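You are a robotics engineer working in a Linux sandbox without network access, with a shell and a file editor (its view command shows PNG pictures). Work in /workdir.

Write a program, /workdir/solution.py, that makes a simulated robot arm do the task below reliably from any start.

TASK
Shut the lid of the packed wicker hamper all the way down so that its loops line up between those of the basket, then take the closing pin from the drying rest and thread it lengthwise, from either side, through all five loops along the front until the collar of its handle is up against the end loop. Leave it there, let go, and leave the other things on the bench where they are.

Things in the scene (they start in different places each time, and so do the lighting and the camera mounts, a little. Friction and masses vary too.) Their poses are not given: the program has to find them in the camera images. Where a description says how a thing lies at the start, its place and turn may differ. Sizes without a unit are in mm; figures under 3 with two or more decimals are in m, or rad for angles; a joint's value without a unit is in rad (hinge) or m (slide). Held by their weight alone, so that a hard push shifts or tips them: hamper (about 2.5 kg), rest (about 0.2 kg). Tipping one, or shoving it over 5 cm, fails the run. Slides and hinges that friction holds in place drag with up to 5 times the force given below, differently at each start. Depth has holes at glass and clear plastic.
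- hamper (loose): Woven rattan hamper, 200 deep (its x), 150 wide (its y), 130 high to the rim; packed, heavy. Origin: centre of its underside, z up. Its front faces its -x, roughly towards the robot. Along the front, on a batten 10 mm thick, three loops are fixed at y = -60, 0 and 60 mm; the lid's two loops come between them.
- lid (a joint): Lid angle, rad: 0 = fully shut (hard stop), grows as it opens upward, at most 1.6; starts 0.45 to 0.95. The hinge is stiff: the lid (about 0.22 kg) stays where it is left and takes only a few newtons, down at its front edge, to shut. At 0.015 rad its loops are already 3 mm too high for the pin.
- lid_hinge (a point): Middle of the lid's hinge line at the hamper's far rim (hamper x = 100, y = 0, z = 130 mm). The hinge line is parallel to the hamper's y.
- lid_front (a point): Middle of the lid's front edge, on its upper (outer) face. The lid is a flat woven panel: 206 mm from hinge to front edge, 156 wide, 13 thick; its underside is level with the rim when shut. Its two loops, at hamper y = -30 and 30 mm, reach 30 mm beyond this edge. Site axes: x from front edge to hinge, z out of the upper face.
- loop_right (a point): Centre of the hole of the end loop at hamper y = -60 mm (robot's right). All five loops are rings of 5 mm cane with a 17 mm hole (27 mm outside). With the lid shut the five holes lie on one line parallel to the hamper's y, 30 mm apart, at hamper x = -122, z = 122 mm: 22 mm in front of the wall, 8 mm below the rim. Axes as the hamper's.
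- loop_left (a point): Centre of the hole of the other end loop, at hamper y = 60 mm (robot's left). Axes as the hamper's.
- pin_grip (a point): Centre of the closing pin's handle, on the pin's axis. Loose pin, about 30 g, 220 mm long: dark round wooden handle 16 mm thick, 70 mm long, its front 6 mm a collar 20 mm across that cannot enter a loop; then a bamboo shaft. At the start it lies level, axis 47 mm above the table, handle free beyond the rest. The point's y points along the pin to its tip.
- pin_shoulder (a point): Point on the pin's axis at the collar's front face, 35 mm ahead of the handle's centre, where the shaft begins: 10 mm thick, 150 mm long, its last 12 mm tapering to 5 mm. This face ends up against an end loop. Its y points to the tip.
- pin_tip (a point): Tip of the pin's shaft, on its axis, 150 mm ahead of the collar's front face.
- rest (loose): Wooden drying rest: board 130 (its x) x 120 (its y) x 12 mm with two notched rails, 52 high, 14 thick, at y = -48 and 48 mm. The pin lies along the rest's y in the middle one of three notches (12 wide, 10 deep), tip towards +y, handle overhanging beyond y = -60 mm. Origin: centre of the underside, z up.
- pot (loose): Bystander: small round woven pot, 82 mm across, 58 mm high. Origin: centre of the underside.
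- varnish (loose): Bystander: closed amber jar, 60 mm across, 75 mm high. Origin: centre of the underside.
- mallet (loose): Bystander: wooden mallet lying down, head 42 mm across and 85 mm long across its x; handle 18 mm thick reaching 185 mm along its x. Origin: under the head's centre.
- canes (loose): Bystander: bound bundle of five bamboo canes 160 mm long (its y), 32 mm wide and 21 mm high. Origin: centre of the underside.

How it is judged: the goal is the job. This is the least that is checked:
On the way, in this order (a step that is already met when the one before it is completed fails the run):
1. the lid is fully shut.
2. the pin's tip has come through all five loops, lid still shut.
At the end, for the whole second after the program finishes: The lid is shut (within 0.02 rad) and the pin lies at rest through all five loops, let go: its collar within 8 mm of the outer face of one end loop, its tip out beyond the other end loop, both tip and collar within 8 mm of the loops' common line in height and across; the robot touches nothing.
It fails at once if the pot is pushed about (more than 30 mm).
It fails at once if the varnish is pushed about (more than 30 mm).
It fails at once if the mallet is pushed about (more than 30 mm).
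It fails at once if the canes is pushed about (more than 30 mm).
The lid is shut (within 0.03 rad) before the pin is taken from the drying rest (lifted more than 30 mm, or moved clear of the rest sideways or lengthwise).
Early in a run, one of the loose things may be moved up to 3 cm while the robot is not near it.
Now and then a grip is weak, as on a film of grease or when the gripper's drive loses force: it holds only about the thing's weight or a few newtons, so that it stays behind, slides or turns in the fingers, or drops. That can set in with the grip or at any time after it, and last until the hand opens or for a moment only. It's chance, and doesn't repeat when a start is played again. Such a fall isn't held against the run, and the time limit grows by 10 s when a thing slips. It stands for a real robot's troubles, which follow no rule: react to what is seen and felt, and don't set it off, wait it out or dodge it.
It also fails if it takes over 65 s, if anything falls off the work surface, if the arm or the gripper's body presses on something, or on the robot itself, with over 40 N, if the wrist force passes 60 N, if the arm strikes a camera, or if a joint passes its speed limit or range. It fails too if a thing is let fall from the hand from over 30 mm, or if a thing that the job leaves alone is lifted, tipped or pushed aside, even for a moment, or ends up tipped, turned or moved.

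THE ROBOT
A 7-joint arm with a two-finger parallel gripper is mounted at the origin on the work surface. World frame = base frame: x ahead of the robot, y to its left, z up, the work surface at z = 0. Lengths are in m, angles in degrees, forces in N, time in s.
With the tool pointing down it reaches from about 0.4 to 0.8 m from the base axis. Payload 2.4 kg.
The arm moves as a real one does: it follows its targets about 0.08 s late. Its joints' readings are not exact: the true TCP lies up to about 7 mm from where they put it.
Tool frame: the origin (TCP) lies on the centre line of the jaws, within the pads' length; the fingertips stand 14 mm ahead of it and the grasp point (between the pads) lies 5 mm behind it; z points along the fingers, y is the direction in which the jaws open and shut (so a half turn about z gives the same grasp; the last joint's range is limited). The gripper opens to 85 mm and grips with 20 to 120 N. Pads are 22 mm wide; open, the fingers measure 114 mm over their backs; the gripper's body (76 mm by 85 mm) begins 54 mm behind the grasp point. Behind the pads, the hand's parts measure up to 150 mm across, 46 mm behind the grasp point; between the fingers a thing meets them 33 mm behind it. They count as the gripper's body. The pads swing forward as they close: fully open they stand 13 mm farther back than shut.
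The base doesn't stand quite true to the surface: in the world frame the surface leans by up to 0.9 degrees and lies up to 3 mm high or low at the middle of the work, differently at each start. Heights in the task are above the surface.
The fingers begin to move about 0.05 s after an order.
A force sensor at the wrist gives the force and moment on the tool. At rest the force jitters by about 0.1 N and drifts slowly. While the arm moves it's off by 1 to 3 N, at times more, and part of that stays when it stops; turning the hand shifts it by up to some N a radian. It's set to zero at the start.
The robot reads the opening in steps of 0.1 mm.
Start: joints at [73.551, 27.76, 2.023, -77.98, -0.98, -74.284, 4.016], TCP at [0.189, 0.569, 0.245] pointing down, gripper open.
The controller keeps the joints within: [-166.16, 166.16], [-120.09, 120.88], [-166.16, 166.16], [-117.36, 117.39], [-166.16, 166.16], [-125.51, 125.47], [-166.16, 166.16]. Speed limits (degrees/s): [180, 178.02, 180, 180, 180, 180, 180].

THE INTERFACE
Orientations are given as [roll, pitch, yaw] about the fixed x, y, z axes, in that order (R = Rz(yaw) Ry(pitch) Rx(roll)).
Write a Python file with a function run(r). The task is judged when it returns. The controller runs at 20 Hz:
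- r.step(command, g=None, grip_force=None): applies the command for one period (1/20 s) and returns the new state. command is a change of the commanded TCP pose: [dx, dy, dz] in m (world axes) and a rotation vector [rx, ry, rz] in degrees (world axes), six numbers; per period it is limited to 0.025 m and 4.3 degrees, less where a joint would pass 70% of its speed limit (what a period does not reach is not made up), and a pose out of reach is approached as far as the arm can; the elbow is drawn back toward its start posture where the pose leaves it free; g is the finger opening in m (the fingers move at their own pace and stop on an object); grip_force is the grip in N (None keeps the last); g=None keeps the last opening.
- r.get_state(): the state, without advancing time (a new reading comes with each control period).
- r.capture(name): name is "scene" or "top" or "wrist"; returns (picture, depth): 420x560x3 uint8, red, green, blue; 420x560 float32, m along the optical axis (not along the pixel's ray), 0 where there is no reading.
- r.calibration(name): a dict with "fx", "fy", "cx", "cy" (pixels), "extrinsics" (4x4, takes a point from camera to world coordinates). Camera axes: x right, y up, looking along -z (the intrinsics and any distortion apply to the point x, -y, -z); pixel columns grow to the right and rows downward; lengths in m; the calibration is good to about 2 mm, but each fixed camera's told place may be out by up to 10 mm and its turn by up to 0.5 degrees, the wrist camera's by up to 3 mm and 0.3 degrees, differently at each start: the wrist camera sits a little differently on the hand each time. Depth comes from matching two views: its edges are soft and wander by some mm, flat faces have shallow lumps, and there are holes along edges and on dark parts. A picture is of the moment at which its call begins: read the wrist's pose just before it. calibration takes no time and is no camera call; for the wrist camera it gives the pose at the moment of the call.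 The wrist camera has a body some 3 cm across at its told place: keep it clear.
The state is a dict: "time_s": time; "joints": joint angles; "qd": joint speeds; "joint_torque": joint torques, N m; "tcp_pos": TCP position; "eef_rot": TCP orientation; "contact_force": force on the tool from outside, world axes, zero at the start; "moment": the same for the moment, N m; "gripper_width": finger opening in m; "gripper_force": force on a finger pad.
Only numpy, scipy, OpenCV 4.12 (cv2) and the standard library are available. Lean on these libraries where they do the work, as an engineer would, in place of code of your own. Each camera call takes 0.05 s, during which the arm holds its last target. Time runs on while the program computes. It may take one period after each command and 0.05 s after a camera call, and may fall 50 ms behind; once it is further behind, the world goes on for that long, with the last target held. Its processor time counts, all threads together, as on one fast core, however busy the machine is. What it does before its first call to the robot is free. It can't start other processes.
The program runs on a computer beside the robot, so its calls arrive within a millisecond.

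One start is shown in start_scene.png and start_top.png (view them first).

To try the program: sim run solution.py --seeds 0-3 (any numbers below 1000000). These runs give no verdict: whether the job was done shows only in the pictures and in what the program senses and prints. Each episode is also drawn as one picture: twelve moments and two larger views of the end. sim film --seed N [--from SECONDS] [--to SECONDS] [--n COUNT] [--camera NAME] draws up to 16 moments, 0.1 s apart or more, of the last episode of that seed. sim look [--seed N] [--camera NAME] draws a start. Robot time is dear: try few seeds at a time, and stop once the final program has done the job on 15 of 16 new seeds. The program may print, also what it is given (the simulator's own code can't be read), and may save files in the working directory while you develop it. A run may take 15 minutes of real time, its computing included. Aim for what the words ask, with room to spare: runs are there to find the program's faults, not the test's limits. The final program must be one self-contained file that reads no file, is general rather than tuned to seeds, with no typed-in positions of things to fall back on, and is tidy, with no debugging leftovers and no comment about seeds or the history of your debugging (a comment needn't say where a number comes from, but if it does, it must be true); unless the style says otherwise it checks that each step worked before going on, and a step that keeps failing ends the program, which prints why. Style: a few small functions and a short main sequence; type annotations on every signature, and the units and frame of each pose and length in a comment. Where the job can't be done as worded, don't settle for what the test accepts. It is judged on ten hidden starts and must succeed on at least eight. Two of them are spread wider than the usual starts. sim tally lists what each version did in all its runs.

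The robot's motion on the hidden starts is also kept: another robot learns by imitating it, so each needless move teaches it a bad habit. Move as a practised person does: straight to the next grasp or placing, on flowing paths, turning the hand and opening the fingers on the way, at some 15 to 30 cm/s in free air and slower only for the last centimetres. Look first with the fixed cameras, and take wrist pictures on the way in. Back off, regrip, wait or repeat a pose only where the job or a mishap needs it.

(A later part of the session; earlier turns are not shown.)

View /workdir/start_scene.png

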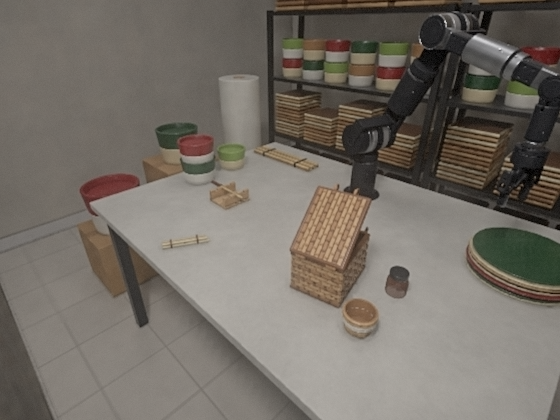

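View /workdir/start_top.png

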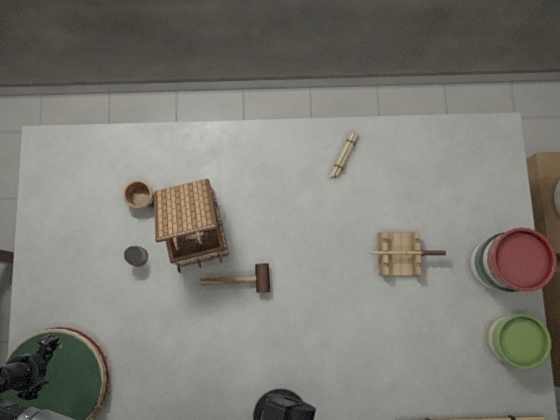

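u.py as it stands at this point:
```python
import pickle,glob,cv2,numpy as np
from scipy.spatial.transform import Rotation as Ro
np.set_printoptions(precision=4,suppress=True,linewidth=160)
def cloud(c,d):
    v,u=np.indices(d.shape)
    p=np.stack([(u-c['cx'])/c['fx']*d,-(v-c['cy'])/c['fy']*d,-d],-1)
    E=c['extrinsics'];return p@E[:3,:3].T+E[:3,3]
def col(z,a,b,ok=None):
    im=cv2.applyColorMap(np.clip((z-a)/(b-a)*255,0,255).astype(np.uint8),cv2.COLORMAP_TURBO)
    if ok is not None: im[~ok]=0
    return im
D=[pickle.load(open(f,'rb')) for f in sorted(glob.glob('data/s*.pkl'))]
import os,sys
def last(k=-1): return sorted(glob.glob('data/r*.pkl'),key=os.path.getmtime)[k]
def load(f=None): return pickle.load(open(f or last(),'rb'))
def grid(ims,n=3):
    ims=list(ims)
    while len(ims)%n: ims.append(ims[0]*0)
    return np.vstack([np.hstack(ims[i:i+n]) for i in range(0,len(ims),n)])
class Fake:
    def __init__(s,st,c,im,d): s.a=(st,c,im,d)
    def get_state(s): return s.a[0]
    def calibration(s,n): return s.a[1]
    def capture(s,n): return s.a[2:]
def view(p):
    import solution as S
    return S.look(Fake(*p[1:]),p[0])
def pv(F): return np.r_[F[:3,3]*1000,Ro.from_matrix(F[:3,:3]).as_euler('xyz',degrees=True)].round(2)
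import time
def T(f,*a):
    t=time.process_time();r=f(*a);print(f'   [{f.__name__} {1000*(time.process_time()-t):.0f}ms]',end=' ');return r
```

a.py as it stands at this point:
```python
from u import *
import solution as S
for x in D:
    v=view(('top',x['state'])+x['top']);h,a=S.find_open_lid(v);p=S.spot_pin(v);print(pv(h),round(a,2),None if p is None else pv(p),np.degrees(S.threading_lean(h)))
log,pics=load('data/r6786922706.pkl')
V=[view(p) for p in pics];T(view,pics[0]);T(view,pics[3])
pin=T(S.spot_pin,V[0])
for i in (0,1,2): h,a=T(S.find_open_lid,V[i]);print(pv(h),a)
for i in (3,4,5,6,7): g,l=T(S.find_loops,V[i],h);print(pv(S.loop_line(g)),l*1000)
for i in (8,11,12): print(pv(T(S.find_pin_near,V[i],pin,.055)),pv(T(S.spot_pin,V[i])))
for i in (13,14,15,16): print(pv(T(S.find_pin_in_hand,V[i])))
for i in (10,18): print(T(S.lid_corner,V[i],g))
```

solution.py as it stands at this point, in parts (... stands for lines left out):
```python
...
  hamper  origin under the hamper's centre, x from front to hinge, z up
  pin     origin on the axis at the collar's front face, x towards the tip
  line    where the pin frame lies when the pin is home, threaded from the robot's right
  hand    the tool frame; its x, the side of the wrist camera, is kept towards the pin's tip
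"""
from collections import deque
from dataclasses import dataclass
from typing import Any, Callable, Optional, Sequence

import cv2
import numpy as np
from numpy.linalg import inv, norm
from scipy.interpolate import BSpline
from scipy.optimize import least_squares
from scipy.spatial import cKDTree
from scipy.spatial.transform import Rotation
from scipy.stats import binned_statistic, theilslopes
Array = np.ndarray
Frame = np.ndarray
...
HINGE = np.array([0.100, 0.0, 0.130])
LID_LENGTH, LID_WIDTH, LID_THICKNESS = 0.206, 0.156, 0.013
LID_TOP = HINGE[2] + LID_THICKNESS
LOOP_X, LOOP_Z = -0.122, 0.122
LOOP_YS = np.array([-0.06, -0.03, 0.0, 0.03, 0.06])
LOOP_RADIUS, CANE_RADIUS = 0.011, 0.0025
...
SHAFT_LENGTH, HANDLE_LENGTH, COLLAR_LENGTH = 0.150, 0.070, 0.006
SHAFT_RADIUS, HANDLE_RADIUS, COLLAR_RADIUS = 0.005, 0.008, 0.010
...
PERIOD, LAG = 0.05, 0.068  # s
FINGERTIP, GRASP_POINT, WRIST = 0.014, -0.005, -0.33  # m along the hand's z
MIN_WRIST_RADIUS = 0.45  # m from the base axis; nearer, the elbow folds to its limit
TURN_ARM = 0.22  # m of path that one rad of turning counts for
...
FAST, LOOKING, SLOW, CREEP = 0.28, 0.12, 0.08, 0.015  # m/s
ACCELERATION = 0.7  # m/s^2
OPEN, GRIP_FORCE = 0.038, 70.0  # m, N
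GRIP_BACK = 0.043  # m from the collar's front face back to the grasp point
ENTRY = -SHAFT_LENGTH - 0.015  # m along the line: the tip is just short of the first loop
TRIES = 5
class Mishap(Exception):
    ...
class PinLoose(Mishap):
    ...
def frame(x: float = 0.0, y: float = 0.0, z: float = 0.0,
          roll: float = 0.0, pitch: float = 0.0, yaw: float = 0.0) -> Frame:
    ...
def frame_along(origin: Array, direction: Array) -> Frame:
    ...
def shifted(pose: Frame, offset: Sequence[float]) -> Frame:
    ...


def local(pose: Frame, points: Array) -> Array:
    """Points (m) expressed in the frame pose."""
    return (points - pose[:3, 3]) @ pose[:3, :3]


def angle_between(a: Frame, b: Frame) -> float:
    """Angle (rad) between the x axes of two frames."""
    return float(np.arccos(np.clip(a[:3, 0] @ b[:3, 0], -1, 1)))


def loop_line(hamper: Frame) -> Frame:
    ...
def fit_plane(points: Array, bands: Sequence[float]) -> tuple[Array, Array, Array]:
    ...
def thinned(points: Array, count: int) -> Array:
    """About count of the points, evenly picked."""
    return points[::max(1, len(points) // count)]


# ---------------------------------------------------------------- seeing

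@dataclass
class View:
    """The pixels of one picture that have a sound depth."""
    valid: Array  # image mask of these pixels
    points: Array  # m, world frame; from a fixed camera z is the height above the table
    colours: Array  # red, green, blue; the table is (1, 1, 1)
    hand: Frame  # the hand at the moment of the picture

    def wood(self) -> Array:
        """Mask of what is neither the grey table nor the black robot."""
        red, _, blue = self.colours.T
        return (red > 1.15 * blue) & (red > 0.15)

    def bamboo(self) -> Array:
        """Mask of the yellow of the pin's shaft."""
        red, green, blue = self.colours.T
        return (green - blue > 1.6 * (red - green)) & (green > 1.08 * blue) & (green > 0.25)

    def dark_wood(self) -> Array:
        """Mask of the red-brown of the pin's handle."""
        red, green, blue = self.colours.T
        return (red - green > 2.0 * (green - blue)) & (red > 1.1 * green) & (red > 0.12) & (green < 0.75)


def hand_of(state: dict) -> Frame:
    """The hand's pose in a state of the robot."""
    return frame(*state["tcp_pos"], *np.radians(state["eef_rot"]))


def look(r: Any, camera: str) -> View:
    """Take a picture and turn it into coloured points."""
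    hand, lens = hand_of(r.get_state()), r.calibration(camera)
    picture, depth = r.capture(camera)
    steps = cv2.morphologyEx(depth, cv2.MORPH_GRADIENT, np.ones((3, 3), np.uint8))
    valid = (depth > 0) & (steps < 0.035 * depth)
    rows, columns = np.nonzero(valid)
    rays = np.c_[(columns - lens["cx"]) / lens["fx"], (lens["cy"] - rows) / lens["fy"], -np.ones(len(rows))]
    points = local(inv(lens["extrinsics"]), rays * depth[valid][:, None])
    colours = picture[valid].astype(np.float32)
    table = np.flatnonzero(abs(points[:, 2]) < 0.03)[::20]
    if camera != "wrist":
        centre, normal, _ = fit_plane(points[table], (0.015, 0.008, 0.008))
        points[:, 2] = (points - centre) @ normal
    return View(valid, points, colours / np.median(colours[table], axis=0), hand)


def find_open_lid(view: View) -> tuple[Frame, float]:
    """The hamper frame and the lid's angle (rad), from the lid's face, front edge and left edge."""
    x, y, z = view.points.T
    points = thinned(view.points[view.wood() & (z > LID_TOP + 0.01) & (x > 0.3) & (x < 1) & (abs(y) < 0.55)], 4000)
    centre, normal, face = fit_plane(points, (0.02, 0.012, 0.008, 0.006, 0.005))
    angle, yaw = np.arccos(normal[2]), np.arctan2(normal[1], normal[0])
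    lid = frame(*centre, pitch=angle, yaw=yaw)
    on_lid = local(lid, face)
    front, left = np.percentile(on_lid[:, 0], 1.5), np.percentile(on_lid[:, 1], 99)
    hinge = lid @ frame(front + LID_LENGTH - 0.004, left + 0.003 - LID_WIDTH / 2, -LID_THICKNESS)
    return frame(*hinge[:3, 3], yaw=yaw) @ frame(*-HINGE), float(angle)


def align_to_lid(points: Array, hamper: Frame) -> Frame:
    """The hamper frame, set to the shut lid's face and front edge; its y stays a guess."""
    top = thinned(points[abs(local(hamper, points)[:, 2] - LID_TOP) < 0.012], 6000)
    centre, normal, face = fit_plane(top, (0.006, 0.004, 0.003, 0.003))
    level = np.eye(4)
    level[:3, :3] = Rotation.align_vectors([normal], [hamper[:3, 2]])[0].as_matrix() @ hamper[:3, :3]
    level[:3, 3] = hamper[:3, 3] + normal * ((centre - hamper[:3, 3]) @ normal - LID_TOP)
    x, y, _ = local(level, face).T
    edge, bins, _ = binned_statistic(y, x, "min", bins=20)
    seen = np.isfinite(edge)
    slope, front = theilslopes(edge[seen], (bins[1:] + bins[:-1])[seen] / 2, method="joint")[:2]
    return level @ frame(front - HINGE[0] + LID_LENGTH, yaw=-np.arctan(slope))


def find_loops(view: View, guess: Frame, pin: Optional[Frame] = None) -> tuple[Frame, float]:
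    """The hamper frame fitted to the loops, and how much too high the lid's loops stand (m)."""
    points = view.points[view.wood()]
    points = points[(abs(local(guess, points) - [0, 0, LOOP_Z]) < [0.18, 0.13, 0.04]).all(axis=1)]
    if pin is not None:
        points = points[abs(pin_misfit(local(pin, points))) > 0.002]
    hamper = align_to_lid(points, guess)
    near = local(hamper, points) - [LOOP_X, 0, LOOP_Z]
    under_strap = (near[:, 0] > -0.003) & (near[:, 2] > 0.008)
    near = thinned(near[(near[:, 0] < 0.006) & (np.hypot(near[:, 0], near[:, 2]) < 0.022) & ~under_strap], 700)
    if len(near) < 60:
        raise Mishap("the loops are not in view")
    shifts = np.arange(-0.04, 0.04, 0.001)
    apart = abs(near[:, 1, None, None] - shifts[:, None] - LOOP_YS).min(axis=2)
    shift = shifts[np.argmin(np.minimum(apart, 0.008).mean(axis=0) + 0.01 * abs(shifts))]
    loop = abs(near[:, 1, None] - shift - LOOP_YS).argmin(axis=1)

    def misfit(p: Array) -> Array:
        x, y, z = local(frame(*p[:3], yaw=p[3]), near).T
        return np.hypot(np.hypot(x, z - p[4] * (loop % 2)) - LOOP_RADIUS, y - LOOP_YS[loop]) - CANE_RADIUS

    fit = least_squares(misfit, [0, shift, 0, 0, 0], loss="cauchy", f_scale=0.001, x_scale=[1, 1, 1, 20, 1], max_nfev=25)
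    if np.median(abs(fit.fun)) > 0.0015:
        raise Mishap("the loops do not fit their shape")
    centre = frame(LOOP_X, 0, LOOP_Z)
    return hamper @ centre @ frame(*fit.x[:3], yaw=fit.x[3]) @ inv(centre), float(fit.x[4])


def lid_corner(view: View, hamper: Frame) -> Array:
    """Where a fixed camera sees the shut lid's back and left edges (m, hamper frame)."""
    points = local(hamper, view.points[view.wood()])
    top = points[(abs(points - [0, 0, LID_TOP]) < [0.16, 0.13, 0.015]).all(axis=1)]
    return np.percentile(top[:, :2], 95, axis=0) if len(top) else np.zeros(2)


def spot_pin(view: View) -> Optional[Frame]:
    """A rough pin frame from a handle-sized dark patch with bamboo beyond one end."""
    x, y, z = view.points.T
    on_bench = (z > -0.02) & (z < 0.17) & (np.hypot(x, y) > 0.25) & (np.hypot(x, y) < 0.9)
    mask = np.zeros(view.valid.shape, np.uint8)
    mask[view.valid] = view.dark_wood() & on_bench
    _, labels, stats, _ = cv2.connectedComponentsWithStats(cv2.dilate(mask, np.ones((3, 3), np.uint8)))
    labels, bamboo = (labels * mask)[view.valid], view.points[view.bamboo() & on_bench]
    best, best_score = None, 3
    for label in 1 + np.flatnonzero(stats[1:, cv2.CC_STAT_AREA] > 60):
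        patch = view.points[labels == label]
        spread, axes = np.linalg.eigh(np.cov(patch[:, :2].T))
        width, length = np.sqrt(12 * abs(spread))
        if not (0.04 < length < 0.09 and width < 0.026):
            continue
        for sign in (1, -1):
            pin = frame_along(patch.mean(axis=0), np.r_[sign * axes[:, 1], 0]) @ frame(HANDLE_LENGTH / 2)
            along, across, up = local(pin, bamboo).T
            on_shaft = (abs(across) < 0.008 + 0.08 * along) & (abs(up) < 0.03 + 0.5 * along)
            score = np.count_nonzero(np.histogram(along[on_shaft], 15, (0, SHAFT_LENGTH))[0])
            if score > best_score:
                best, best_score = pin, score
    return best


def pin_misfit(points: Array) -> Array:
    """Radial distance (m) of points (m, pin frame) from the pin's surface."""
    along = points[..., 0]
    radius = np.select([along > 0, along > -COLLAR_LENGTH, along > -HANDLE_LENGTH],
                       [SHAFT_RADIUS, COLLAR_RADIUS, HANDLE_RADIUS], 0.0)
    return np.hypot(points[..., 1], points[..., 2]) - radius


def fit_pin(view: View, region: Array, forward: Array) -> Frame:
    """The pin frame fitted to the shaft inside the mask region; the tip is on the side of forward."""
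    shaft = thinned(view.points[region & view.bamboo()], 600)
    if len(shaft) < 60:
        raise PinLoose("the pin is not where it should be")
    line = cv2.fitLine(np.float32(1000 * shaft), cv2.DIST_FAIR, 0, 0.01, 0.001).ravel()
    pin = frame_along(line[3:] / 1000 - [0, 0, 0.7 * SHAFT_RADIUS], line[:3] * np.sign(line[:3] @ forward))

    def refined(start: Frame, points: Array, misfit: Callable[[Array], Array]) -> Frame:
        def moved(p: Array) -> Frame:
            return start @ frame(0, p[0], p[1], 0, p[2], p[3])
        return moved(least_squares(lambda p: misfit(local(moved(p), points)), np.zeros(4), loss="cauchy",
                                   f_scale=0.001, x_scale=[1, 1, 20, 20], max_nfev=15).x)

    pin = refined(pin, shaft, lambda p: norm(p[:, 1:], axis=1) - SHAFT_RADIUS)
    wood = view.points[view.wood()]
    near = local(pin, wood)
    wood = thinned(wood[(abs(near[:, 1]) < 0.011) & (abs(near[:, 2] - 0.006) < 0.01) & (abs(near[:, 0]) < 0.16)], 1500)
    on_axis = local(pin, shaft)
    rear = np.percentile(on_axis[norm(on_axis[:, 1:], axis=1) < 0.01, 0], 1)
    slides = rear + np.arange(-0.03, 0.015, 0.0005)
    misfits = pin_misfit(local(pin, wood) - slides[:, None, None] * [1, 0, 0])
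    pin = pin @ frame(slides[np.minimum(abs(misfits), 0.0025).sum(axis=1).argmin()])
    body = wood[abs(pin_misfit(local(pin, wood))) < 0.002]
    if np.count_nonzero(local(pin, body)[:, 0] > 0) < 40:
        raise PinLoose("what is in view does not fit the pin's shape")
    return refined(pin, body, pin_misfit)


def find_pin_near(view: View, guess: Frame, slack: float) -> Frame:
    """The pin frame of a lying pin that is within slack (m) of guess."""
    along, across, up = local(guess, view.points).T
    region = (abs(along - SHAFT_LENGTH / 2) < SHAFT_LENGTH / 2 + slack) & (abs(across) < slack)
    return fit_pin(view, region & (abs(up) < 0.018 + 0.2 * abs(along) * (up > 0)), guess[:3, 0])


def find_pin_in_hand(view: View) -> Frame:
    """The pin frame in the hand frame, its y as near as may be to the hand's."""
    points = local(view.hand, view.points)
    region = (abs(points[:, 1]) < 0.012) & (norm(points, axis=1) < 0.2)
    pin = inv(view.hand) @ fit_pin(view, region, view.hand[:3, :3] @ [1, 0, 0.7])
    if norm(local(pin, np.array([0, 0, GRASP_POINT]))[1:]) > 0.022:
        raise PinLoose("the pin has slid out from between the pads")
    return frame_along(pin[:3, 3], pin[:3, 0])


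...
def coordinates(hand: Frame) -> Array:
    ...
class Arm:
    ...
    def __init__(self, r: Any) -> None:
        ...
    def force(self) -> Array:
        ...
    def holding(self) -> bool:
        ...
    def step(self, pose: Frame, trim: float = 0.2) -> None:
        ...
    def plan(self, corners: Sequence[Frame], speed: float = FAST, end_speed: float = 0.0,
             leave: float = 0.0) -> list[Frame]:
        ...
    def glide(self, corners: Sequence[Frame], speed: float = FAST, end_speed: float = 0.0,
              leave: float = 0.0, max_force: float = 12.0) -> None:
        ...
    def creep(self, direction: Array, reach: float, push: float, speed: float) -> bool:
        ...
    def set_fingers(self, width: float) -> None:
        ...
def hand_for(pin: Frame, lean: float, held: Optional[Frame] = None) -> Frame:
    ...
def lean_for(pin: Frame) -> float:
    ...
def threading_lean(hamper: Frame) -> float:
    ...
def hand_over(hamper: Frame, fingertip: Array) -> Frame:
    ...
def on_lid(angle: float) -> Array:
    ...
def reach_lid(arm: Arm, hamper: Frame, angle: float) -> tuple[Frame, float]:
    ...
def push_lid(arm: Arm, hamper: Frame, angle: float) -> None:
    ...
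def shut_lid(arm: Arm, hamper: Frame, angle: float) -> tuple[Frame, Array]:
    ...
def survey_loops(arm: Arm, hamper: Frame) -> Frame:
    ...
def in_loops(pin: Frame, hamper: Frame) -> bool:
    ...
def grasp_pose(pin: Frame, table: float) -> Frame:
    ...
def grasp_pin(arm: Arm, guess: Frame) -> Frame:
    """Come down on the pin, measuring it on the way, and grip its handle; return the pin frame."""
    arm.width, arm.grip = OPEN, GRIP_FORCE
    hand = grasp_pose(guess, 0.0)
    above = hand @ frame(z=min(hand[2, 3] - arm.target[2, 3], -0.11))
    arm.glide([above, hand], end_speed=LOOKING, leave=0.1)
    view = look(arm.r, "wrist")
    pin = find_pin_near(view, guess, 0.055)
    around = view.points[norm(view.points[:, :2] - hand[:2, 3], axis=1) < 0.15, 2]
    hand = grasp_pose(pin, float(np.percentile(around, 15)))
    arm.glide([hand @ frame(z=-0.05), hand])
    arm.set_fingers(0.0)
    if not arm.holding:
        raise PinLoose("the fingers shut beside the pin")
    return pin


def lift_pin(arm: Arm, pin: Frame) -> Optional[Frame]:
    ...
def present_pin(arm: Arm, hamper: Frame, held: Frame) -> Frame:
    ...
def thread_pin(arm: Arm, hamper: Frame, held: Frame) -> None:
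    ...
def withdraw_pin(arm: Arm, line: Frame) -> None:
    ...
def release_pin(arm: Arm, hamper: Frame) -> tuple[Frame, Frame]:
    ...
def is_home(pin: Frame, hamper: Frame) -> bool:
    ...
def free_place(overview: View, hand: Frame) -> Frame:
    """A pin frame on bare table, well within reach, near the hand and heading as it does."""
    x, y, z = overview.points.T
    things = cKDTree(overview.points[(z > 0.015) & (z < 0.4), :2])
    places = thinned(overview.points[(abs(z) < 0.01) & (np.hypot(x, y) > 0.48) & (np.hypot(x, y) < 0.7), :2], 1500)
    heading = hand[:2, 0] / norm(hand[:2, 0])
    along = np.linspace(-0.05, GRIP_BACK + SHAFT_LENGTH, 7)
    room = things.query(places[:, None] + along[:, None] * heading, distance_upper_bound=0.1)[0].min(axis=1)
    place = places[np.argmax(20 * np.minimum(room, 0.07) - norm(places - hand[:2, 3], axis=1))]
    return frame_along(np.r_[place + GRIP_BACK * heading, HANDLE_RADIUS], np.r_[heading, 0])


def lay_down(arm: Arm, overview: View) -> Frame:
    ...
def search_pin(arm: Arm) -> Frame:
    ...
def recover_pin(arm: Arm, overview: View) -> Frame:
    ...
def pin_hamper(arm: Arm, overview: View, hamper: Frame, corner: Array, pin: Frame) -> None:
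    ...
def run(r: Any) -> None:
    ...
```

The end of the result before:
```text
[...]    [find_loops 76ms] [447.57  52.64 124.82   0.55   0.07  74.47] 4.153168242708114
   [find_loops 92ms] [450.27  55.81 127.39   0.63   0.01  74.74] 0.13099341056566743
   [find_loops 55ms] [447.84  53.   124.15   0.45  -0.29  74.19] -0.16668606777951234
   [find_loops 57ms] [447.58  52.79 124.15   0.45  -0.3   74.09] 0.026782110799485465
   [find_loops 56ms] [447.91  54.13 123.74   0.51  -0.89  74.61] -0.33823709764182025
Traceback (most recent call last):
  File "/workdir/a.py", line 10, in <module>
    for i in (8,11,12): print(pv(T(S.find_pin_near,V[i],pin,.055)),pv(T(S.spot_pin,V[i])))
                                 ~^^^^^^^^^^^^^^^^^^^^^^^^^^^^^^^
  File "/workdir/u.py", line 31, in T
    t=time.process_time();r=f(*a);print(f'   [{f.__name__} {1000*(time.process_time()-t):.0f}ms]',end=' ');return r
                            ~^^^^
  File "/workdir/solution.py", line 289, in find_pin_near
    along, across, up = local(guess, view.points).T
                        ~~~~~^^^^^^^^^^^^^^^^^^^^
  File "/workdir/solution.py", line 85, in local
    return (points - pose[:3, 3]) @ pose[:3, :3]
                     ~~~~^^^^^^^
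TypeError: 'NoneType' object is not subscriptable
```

```bash
cd /workdir; cat > a.py <<'E'
from u import *
import solution as S
o=[]
for x in D:
    v=view(('top',x['state'])+x['top'])
    m=np.zeros((420,560,3),np.uint8);m[v.valid]=np.c_[v.wood()*120,v.bamboo()*255,v.dark_wood()*255]
    o.append(cv2.resize(m[120:320,200:480],None,fx=2,fy=2,interpolation=cv2.INTER_NEAREST))
log,pics=load('data/r6786922706.pkl')
V=[view(p) for p in pics]
for i in (4,8,11):
    v=V[i];m=np.zeros((420,560,3),np.uint8);m[v.valid]=np.c_[v.wood()*120,v.bamboo()*255,v.dark_wood()*255];o.append(m[:400])
cv2.imwrite('a.png',grid(o))
h,a=S.find_open_lid(V[1]);g,l=S.find_loops(V[6],h)
o=[]
for i in (3,4,5,7):
    P=S.local(g,V[i].points)-[S.LOOP_X,0,S.LOOP_Z];P=P[(abs(P)<[.04,.09,.035]).all(1)]*1000
    im=np.zeros((400,1400,3),np.uint8)
    im[(200-P[:,2]*5).astype(int),(200+P[:,0]*5).astype(int)]=255
    cv2.circle(im,(200,200),int(13.5*5),(0,0,255));cv2.circle(im,(200,200),int(8.5*5),(0,0,255))
    P=P[P[:,0]<10];im[(200-P[:,2]*5).astype(int),(900+P[:,1]*5).astype(int)]=255
    for y in S.LOOP_YS: cv2.circle(im,(int(900+y*5000),200-55),12,(0,0,255))
    o.append(im)
cv2.imwrite('b.png',grid(o,1))
E
OMP_NUM_THREADS=1 python3 a.py
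```

View /workdir/a.png

View /workdir/b.png

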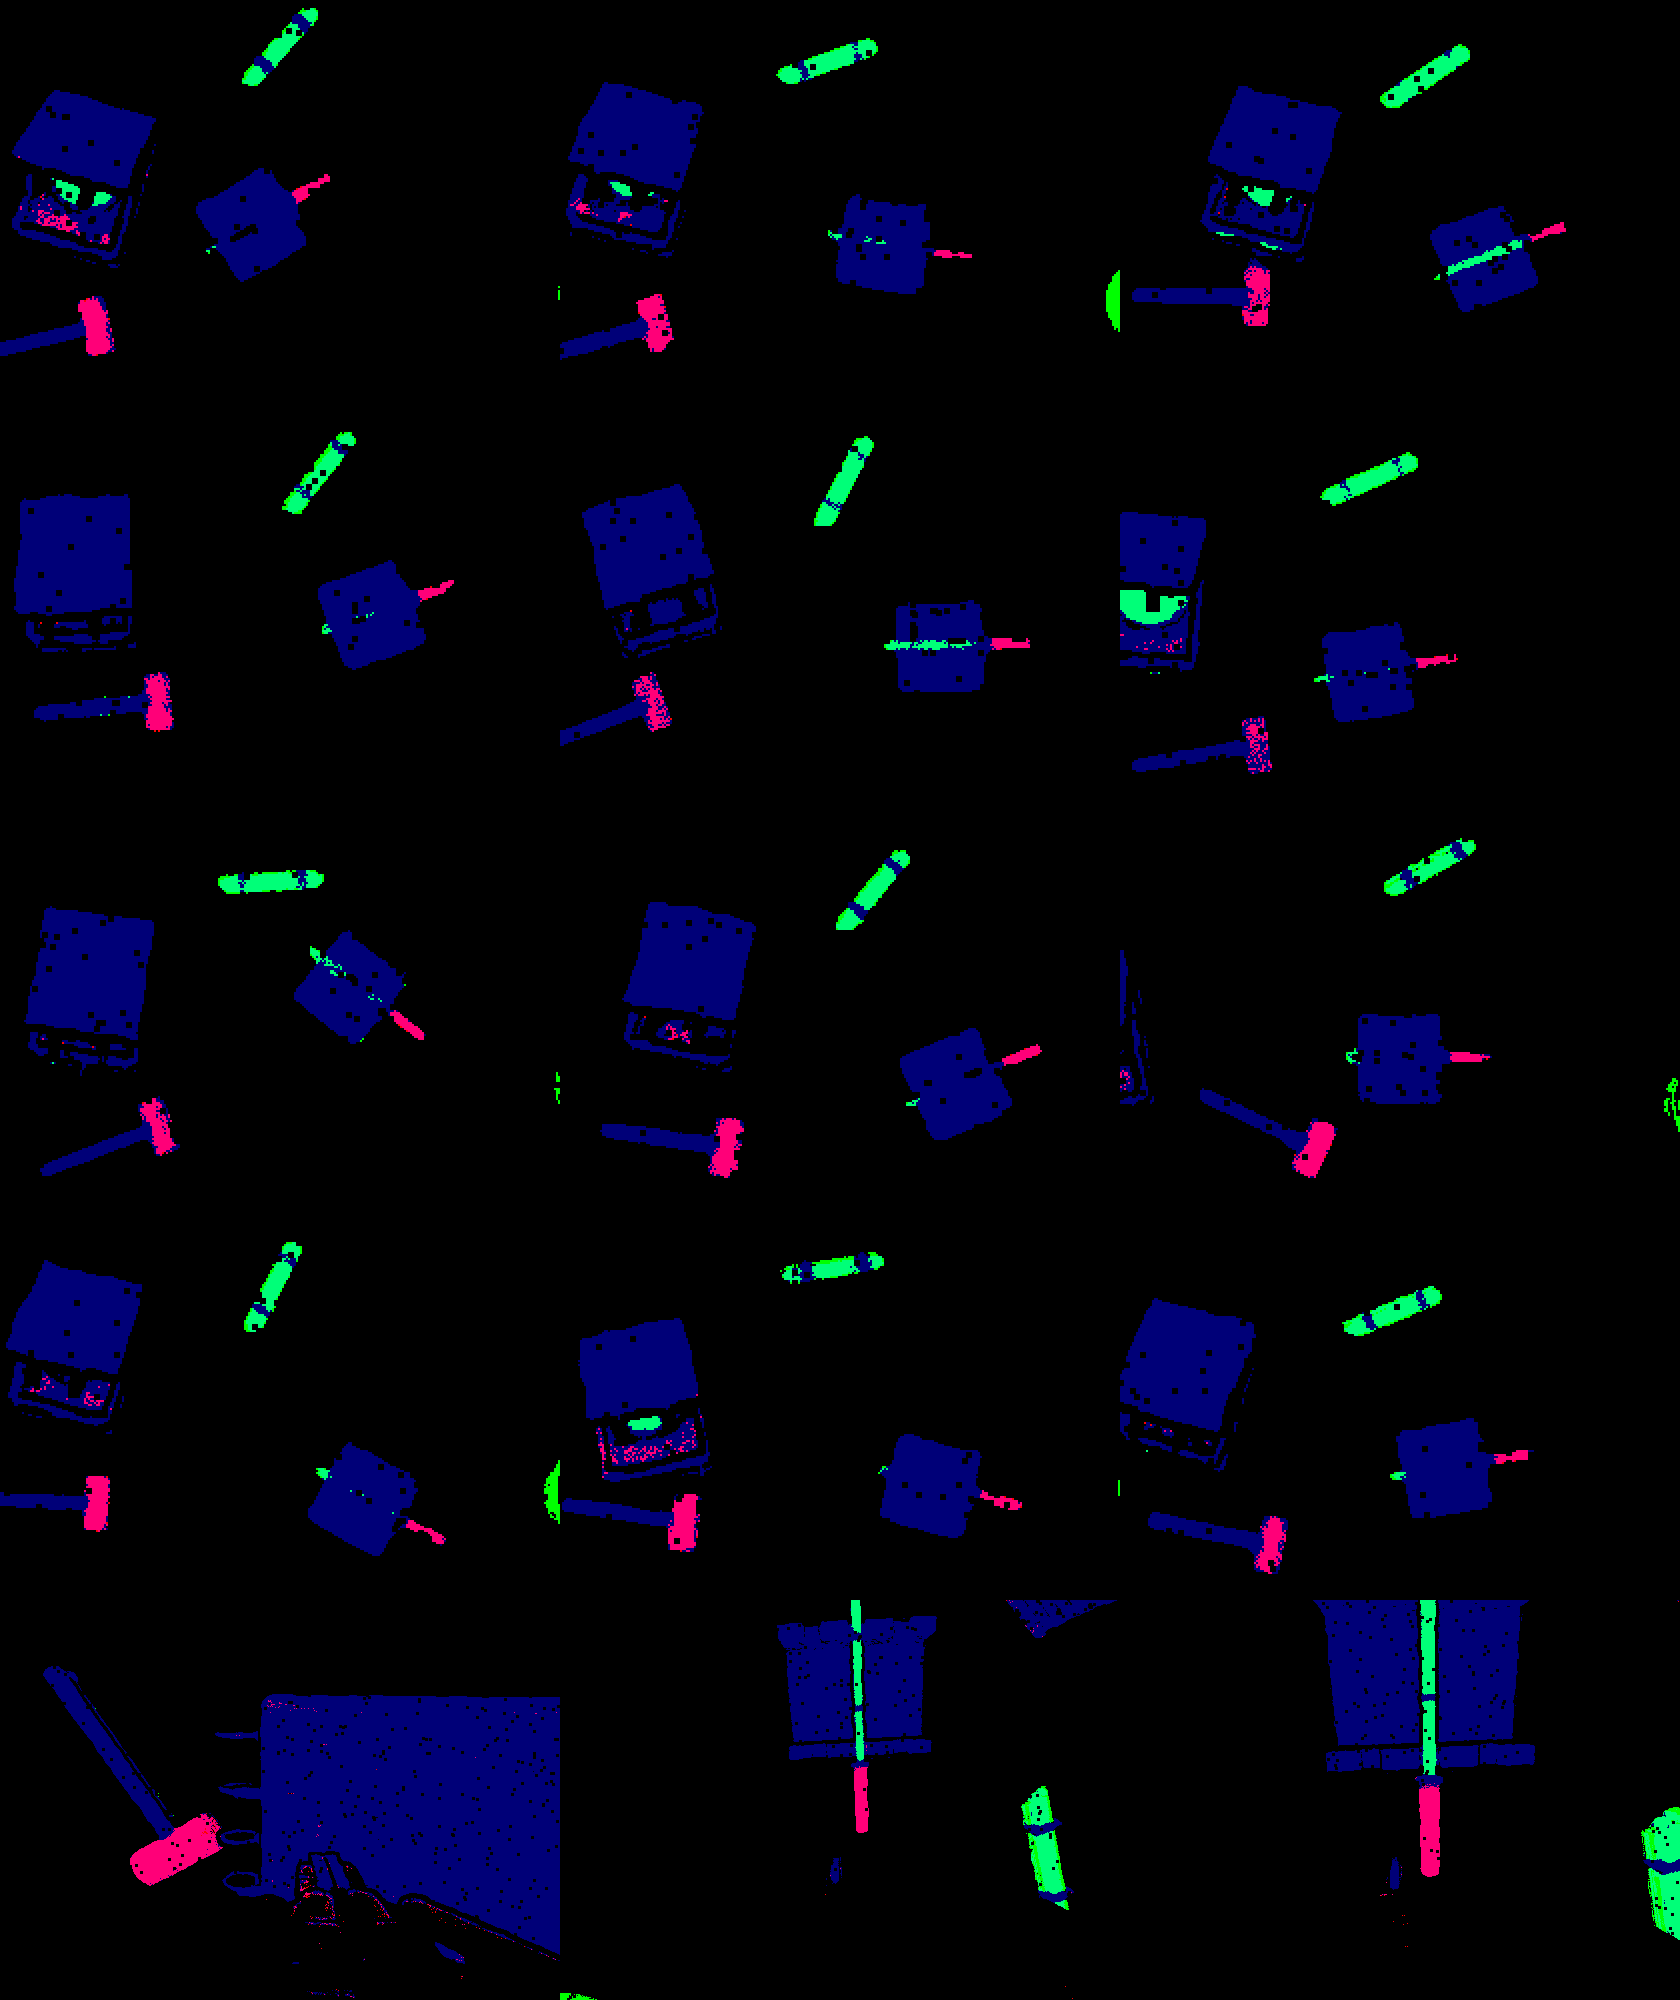

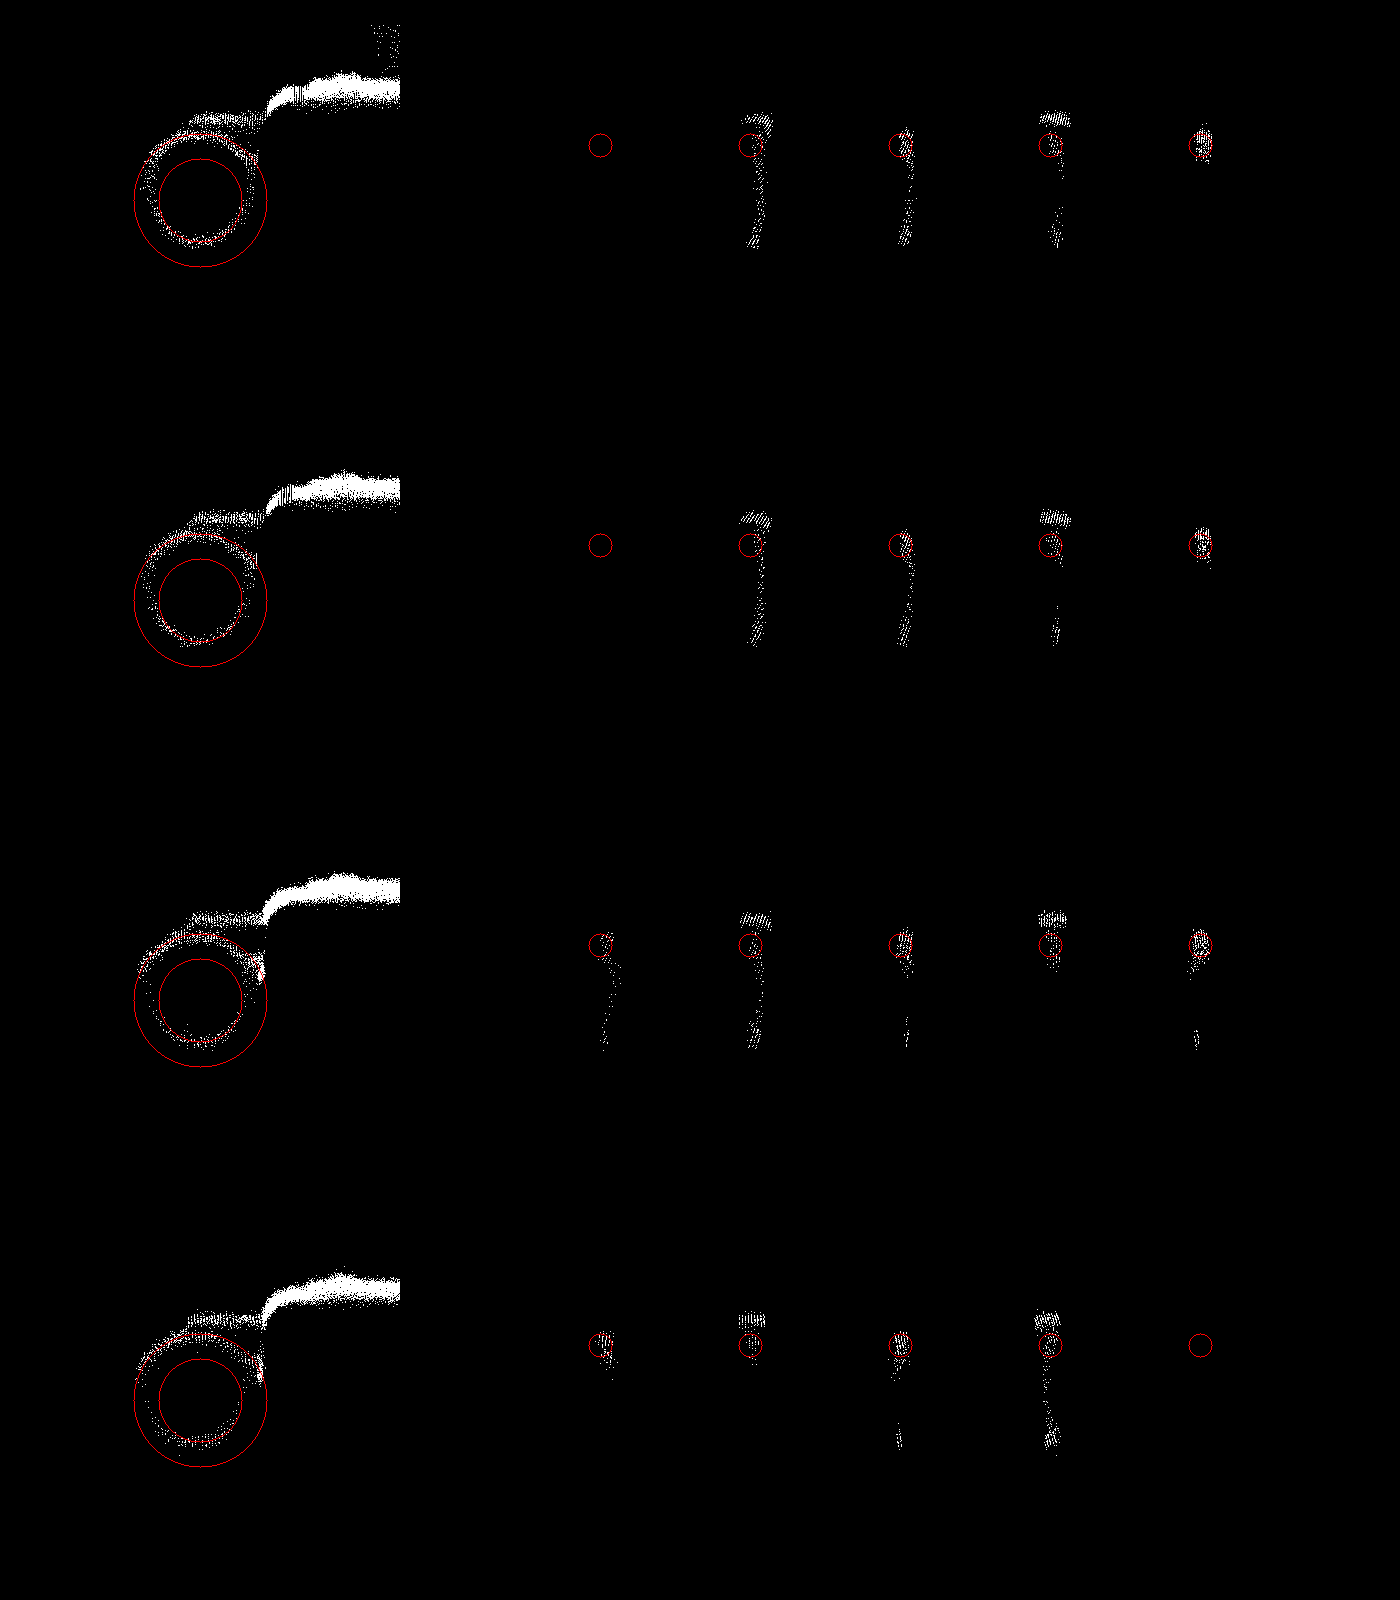

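```bash
cd /workdir; cat > ed.py <<'E'
import re
def sub(a,b,f='solution.py'):
    s=open(f).read(); assert s.count(a)==1,(s.count(a),a); open(f,'w').write(s.replace(a,b))
def between(a,b,new,f='solution.py'):
    s=open(f).read(); i=s.index(a); j=s.index(b,i); open(f,'w').write(s[:i]+new+s[j:])
E
python3 - <<'E'
from ed import *
between('@dataclass','def hand_of','''@dataclass
class View:
    """One picture as points (m, world frame; from a fixed camera z is the height above the table)."""
    hand: Frame  # the hand at the moment of the picture
    eye: Array  # the camera's place
    surface: Array  # a sparse sample of everything seen
    wood: Array  # the points that are neither grey like the table nor black like the robot
    pixels: Array  # image mask of the wood points
    bamboo: Array  # mask over wood: the yellow of the pin's shaft
    dark: Array  # mask over wood: the red-brown of the pin's handle

    def cores(self, points: Array, radius: float) -> Array:
        """Points (m) on the skin of a round rod, pushed along their rays to about its axis."""
        rays = points - self.eye
        return points + 0.8 * radius * rays / norm(rays, axis=1, keepdims=True)


''')
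between('def look(','def align_to_lid','''def look(r: Any, camera: str) -> View:
    """Take a picture and sort its points by colour, with the table as white."""
    hand, lens = hand_of(r.get_state()), r.calibration(camera)
    picture, depth = r.capture(camera)
    valid = depth > 0
    if camera == "wrist":
        valid &= cv2.morphologyEx(depth, cv2.MORPH_GRADIENT, np.ones((3, 3), np.uint8)) < 0.035 * depth

    def points_at(mask: Array) -> Array:
        rows, columns = np.nonzero(mask)
        rays = np.array([(columns - lens["cx"]) / lens["fx"], (lens["cy"] - rows) / lens["fy"], -np.ones(len(rows))])
        return (lens["extrinsics"][:3, :3] @ (rays * depth[mask]) + lens["extrinsics"][:3, 3:]).T

    sparse = np.zeros_like(valid)
    sparse[::3, ::3] = valid[::3, ::3]
    surface = points_at(sparse)
    table = abs(surface[:, 2]) < 0.025
    white = np.median(picture[sparse][table], axis=0).astype(np.float32)
    red, green, blue = (channel / level for channel, level in zip(cv2.split(picture), white))
    pixels = valid & (red > 1.1 * blue) & (red > 0.13)
    red, green, blue, wood = red[pixels], green[pixels], blue[pixels], points_at(pixels)
    if camera != "wrist":
        centre, normal, _ = fit_plane(surface[table], (0.015, 0.008, 0.008))
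        surface[:, 2], wood[:, 2] = (surface - centre) @ normal, (wood - centre) @ normal
    bamboo = (green - blue > 1.6 * (red - green)) & (green > 0.25)
    dark = (red - green > 1.8 * (green - blue)) & (red > 1.1 * green) & (green < 0.75)
    return View(hand, lens["extrinsics"][:3, 3], surface, wood, pixels, bamboo, dark)


def find_open_lid(view: View) -> tuple[Frame, float]:
    """The hamper frame and the lid's angle (rad), from the lid's face, front edge and left edge."""
    x, y, z = view.wood.T
    points = thinned(view.wood[(z > LID_TOP + 0.01) & (x > 0.3) & (x < 1) & (abs(y) < 0.55)], 4000)
    centre, normal, face = fit_plane(points, (0.02, 0.012, 0.008, 0.006, 0.005))
    angle, yaw = np.arccos(normal[2]), np.arctan2(normal[1], normal[0])
    lid = frame(*centre, pitch=angle, yaw=yaw)
    on_face = local(lid, face)
    front, left = np.percentile(on_face[:, 0], 3), np.percentile(on_face[:, 1], 97)
    hinge = lid @ frame(front + LID_LENGTH, left - LID_WIDTH / 2, -LID_THICKNESS)
    return frame(*hinge[:3, 3], yaw=yaw) @ frame(*-HINGE), float(angle)


''')
sub("    top = thinned(points[abs(local(hamper, points)[:, 2] - LID_TOP) < 0.012], 6000)\n","    points = thinned(points, 6000)\n    top = points[abs(local(hamper, points)[:, 2] - LID_TOP) < 0.012]\n")
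sub("frame(front - HINGE[0] + LID_LENGTH, yaw","frame(front - HINGE[0] + LID_LENGTH + 0.002, yaw")
between('def find_loops','def pin_misfit','''def find_loops(view: View, guess: Frame, pin: Optional[Frame] = None) -> tuple[Frame, float]:
    """The hamper frame fitted to the loops, and how much too high the lid's loops stand (m)."""
    points = view.wood[within(guess @ frame(z=LOOP_Z), view.wood, (0.18, 0.13, 0.04))]
    hamper = align_to_lid(points, guess)
    middle = hamper @ frame(LOOP_X, 0, LOOP_Z)
    points = points[within(middle @ frame(-0.007), points, (0.014, 0.11, 0.018))]
    if pin is not None:
        points = points[pin_misfit(local(pin, points)) > 0.002]
    x, _, z = local(middle, points).T
    under_strap = (x > -0.004) & (z > 0.008)
    cores = local(middle, view.cores(thinned(points[~under_strap], 500), CANE_RADIUS))
    if len(cores) < 40:
        raise Mishap("the loops are not in view")
    shifts = np.arange(-0.04, 0.04, 0.002)
    apart = abs(cores[:, 1, None, None] - shifts[:, None] - LOOP_YS).min(axis=2)
    shift = shifts[np.argmin(np.minimum(apart, 0.008).mean(axis=0) + 0.02 * abs(shifts))]
    loop = abs(cores[:, 1, None] - shift - LOOP_YS).argmin(axis=1)

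    def misfit(p: Array) -> Array:
        """p: shift in x, y, z (m), turn about z (rad), rise of the lid's loops (m)."""
        x, y, z = (cores - p[:3]).T
        radial = np.hypot(x + p[3] * y, z - p[4] * (loop % 2)) - LOOP_RADIUS
        return np.r_[radial, y - LOOP_YS[loop], 0.1 * p[3], 0.5 * p[4]]

    fit = least_squares(misfit, [0, shift, 0, 0, 0], loss="soft_l1", f_scale=0.001, x_scale=[1, 1, 1, 20, 1], ftol=1e-4)
    if np.median(abs(fit.fun)) > 0.002:
        raise Mishap("the loops do not fit their shape")
    return middle @ frame(*fit.x[:3], yaw=fit.x[3]) @ frame(-LOOP_X, 0, -LOOP_Z), float(fit.x[4])


def lid_corner(view: View, hamper: Frame) -> Array:
    """Where a fixed camera sees the shut lid's back and left edges (m, hamper frame)."""
    top = local(hamper, view.wood[within(hamper @ frame(z=LID_TOP), view.wood, (0.16, 0.13, 0.02))])
    return np.percentile(top[:, :2], 90, axis=0) if len(top) else np.zeros(2)


def spot_pin(view: View) -> Optional[Frame]:
    """A rough pin frame from a free-standing, handle-sized dark patch with a shaft beyond one end."""
    reach = norm(view.wood[:, :2], axis=1)
    mask = np.zeros(view.pixels.shape, np.uint8)
    mask[view.pixels] = view.dark & (abs(view.wood[:, 2] - 0.075) < 0.09) & (reach > 0.25) & (reach < 0.9)
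    _, labels, stats, _ = cv2.connectedComponentsWithStats(cv2.morphologyEx(mask, cv2.MORPH_CLOSE, np.ones((3, 3))))
    labels = labels[view.pixels]
    best, best_score = None, 7
    for label in 1 + np.flatnonzero(stats[1:, cv2.CC_STAT_AREA] > 40):
        patch = view.wood[labels == label]
        spread, axes = np.linalg.eigh(np.cov(patch[:, :2].T))
        width, length = np.sqrt(12 * abs(spread))
        handle = frame_along(np.r_[patch[:, :2].mean(axis=0), np.median(patch[:, 2])], np.r_[axes[:, 1], 0])
        flanks = [np.count_nonzero(within(handle @ frame(y=y), view.wood, (0.02, 0.004, 0.008))) for y in (-0.02, 0.02)]
        if not (0.04 < length < 0.09 and width < 0.026 and sum(flanks) < 0.15 * len(patch)):
            continue
        for turn in (0, np.pi):
            pin = handle @ frame(yaw=turn) @ frame(HANDLE_LENGTH / 2, 0, -HANDLE_RADIUS / 2)
            along, across, up = local(pin, view.wood).T
            shaft = (abs(across) < 0.008 + 0.08 * along) & (abs(up) < 0.02 + 0.5 * along)
            score = sum(np.count_nonzero(np.histogram(along[kind], 15, (0, SHAFT_LENGTH))[0])
                        for kind in (shaft, shaft & view.bamboo))
            if score > best_score:
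                best, best_score = pin, score
    return best


''')
sub('''def angle_between''','''def within(pose: Frame, points: Array, half_size: Sequence[float]) -> Array:
    """Mask of the points (m) inside a box of half_size (m) about the frame pose."""
    x, y, z = abs(pose[:3, :3].T @ (points - pose[:3, 3]).T)
    return (x < half_size[0]) & (y < half_size[1]) & (z < half_size[2])


def angle_between''')
between('def fit_pin','def find_pin_in_hand','''def fit_pin(view: View, region: Array, forward: Array) -> Frame:
    """The pin frame fitted to the shaft in region (a mask over wood); its tip is on the side of forward."""
    shaft = view.cores(thinned(view.wood[region & view.bamboo], 400), SHAFT_RADIUS)
    if len(shaft) < 50:
        raise PinLoose("the pin is not where it should be")
    # The axis: of the lines through two far-apart points of the shaft, the best supported one.
    pairs = shaft[np.random.default_rng(0).integers(len(shaft), size=(2, 60))]
    directions = (pairs[1] - pairs[0]) / (norm(pairs[1] - pairs[0], axis=1, keepdims=True) + 1e-9)
    apart = norm(np.cross(shaft[:, None] - pairs[0], directions), axis=2)
    apart[:, norm(pairs[1] - pairs[0], axis=1) < 0.01] = np.inf
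    shaft = shaft[apart[:, (apart < 0.005).sum(axis=0).argmax()] < 0.007]
    if len(shaft) < 40:
        raise PinLoose("what is in view does not fit the pin's shape")
    direction = np.linalg.eigh(np.cov(shaft.T))[1][:, 2]
    pin = frame_along(shaft.mean(axis=0), direction * np.sign(direction @ forward))
    # The collar: slide the pin's outline along the axis, starting from where the bamboo ends.
    skin = thinned(view.wood[within(pin @ frame(z=0.006), view.wood, (0.16, 0.011, 0.01))], 900)
    slides = local(pin, shaft)[:, 0].min() + np.arange(-0.03, 0.015, 0.0005)
    misfits = pin_misfit(local(pin, skin) - slides[:, None, None] * [1, 0, 0])
    pin = pin @ frame(slides[np.minimum(abs(misfits), 0.003).sum(axis=1).argmin()])
    skin = local(pin, skin)
    skin = skin[abs(pin_misfit(skin)) < 0.0025]

    def misfit(p: Array) -> Array:
        """p: shift in y, z (m), then the slopes of the axis in y, z."""
        return pin_misfit(skin - np.r_[0, p[:2]] - skin[:, :1] * np.r_[0, p[2:]])

    p = least_squares(misfit, np.zeros(4), loss="soft_l1", f_scale=0.001, x_scale=[1, 1, 20, 20], ftol=1e-4).x
    return pin @ frame_along(np.r_[0, p[:2]], np.r_[1, p[2:]])


def find_pin_near(view: View, guess: Frame, slack: float) -> Frame:
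    """The pin frame of a lying pin that is within slack (m) of guess."""
    along, across, up = local(guess, view.wood).T
    region = (abs(along - SHAFT_LENGTH / 2) < SHAFT_LENGTH / 2 + slack) & (abs(across) < slack)
    return fit_pin(view, region & (abs(up) < 0.018 + 0.4 * abs(along) * (up > 0)), guess[:3, 0])


''')
sub('''    points = local(view.hand, view.points)
    region = (abs(points[:, 1]) < 0.012) & (norm(points, axis=1) < 0.2)
''','''    region = within(view.hand, view.wood, (0.2, 0.012, 0.2))
''')
sub("around = view.points[norm(view.points[:, :2]","around = view.surface[norm(view.surface[:, :2]")
s=open('solution.py').read().replace('overview.points','overview.surface').replace('Any, Callable,','Any,');open('solution.py','w').write(s)
E
cat > a.py <<'E'
from u import *
import solution as S
for x in D:
    v=view(('top',x['state'])+x['top']);h,a=S.find_open_lid(v);p=S.spot_pin(v);print(pv(h),round(a,2),None if p is None else pv(p),np.degrees(S.threading_lean(h)))
log,pics=load('data/r6786922706.pkl')
V=[view(p) for p in pics];T(view,pics[0]);T(view,pics[3])
pin=T(S.spot_pin,V[0])
for i in (0,1,2): h,a=T(S.find_open_lid,V[i]);print(pv(S.loop_line(h)),a)
for i in (3,4,5,6,7): g,l=T(S.find_loops,V[i],h);print(pv(S.loop_line(g)),l*1000)
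for i in (8,11,12): print(pv(T(S.find_pin_near,V[i],pin,.055)),pv(T(S.spot_pin,V[i])))
for i in (13,14,15,16): print(pv(T(S.find_pin_in_hand,V[i])))
for i in (10,18): print(T(S.lid_corner,V[i],g))
E
OMP_NUM_THREADS=1 python3 a.py
```

```text
[594.2   85.04  -0.72   0.     0.   -15.32] 0.85 [ 566.44 -203.33   39.62    0.      0.    119.82] 4.0
[610.18 100.46   1.54   0.     0.   -14.49] 0.75 [ 504.89 -326.04   43.76    0.      0.     83.21] 2.0
[600.93  14.08  -0.08   0.     0.   -14.31] 0.75 [ 506.67 -357.76   42.63    0.      0.    113.04] 0.0
[579.37 120.3   -0.68   0.     0.     2.77] 0.49 [ 555.75 -369.6    39.09    0.      0.    112.18] 0.0
[611.76 100.06  -0.42   0.     0.    16.18] 0.6 [ 488.54 -383.23   40.78    0.      0.     90.72] 0.0
[573.39 162.46   2.13   0.     0.    -5.9 ] 0.92 [ 477.35 -211.06   45.62    0.      0.     98.98] 4.0
[572.22  74.97  -0.01   0.     0.    -8.38] 0.46 [ 537.56 -347.95   39.41    0.      0.     50.43] 0.0
[578.91  41.51  -1.66   0.     0.    -9.89] 0.61 [ 484.52 -397.58   42.16    0.      0.    112.53] 0.0
[506.97 243.56   0.58   0.     0.    10.84] 0.88 [ 487.91 -270.66   41.49    0.      0.     88.51] 2.0
[612.95  96.69  -0.48   0.     0.   -12.41] 0.71 [ 373.92 -379.1    42.19    0.      0.     61.06] 0.0
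[576.84  96.95   1.21   0.     0.    11.08] 0.81 [ 427.72 -376.19   38.43    0.      0.     74.85] 0.0
[575.91 137.52  -0.17   0.     0.   -17.18] 0.52 [ 463.42 -299.97   40.88    0.      0.     99.37] 12.000000000000002
   [view 21ms]    [view 33ms]    [spot_pin 18ms]    [find_open_lid 4ms] [460.02  57.   121.28   0.     0.    74.68] 0.8507536086384517
   [find_open_lid 6ms] [453.21  52.49 125.73   0.     0.    73.79] 0.8551371553113999
   [find_open_lid 6ms] [453.87  50.59 126.23   0.     0.    73.96] 0.856170054780613
   [find_loops 35ms] [448.08  53.57 125.46   0.54   0.05  74.56] 0.12070515403921395
   [find_loops 29ms] [447.99  53.62 125.45   0.62  -0.01  74.38] 0.707114476185498
   [find_loops 21ms] [447.61  53.31 124.62   0.43  -0.31  74.36] 0.09675586040556546
   [find_loops 21ms] [447.66  53.31 124.6    0.44  -0.31  74.42] 0.07514561371408225
   [find_loops 21ms] [446.33  53.82 123.79   0.5   -0.92  73.8 ] -0.0513186814085314
   [find_pin_near 19ms]    [spot_pin 15ms] [ 563.39 -199.57   45.72    0.     -0.72  120.97] [ 562.05 -198.51   48.54    0.      0.    121.27]
   [find_pin_near 19ms]    [spot_pin 14ms] [ 563.6  -199.67   45.98    0.     -0.79  120.98] [ 562.66 -199.14   48.71    0.      0.    120.87]
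   [find_pin_near 19ms]    [spot_pin 18ms] [ 563.89 -199.7    46.12    0.     -0.8   121.02] [ 561.87 -199.01   48.82    0.      0.    121.43]
   [find_pin_in_hand 22ms] [44.54 -0.21 -0.05  0.    1.17 -1.43]
   [find_pin_in_hand 23ms] [44.49 -0.23  0.2   0.    0.7  -1.34]
   [find_pin_in_hand 19ms] [44.8  -0.16  0.24  0.    0.67 -1.15]
   [find_pin_in_hand 19ms] [44.36 -0.22  0.26  0.    0.59 -1.13]
   [lid_corner 1ms] [0.088  0.0721]
   [lid_corner 1ms] [0.0874 0.0718]
```

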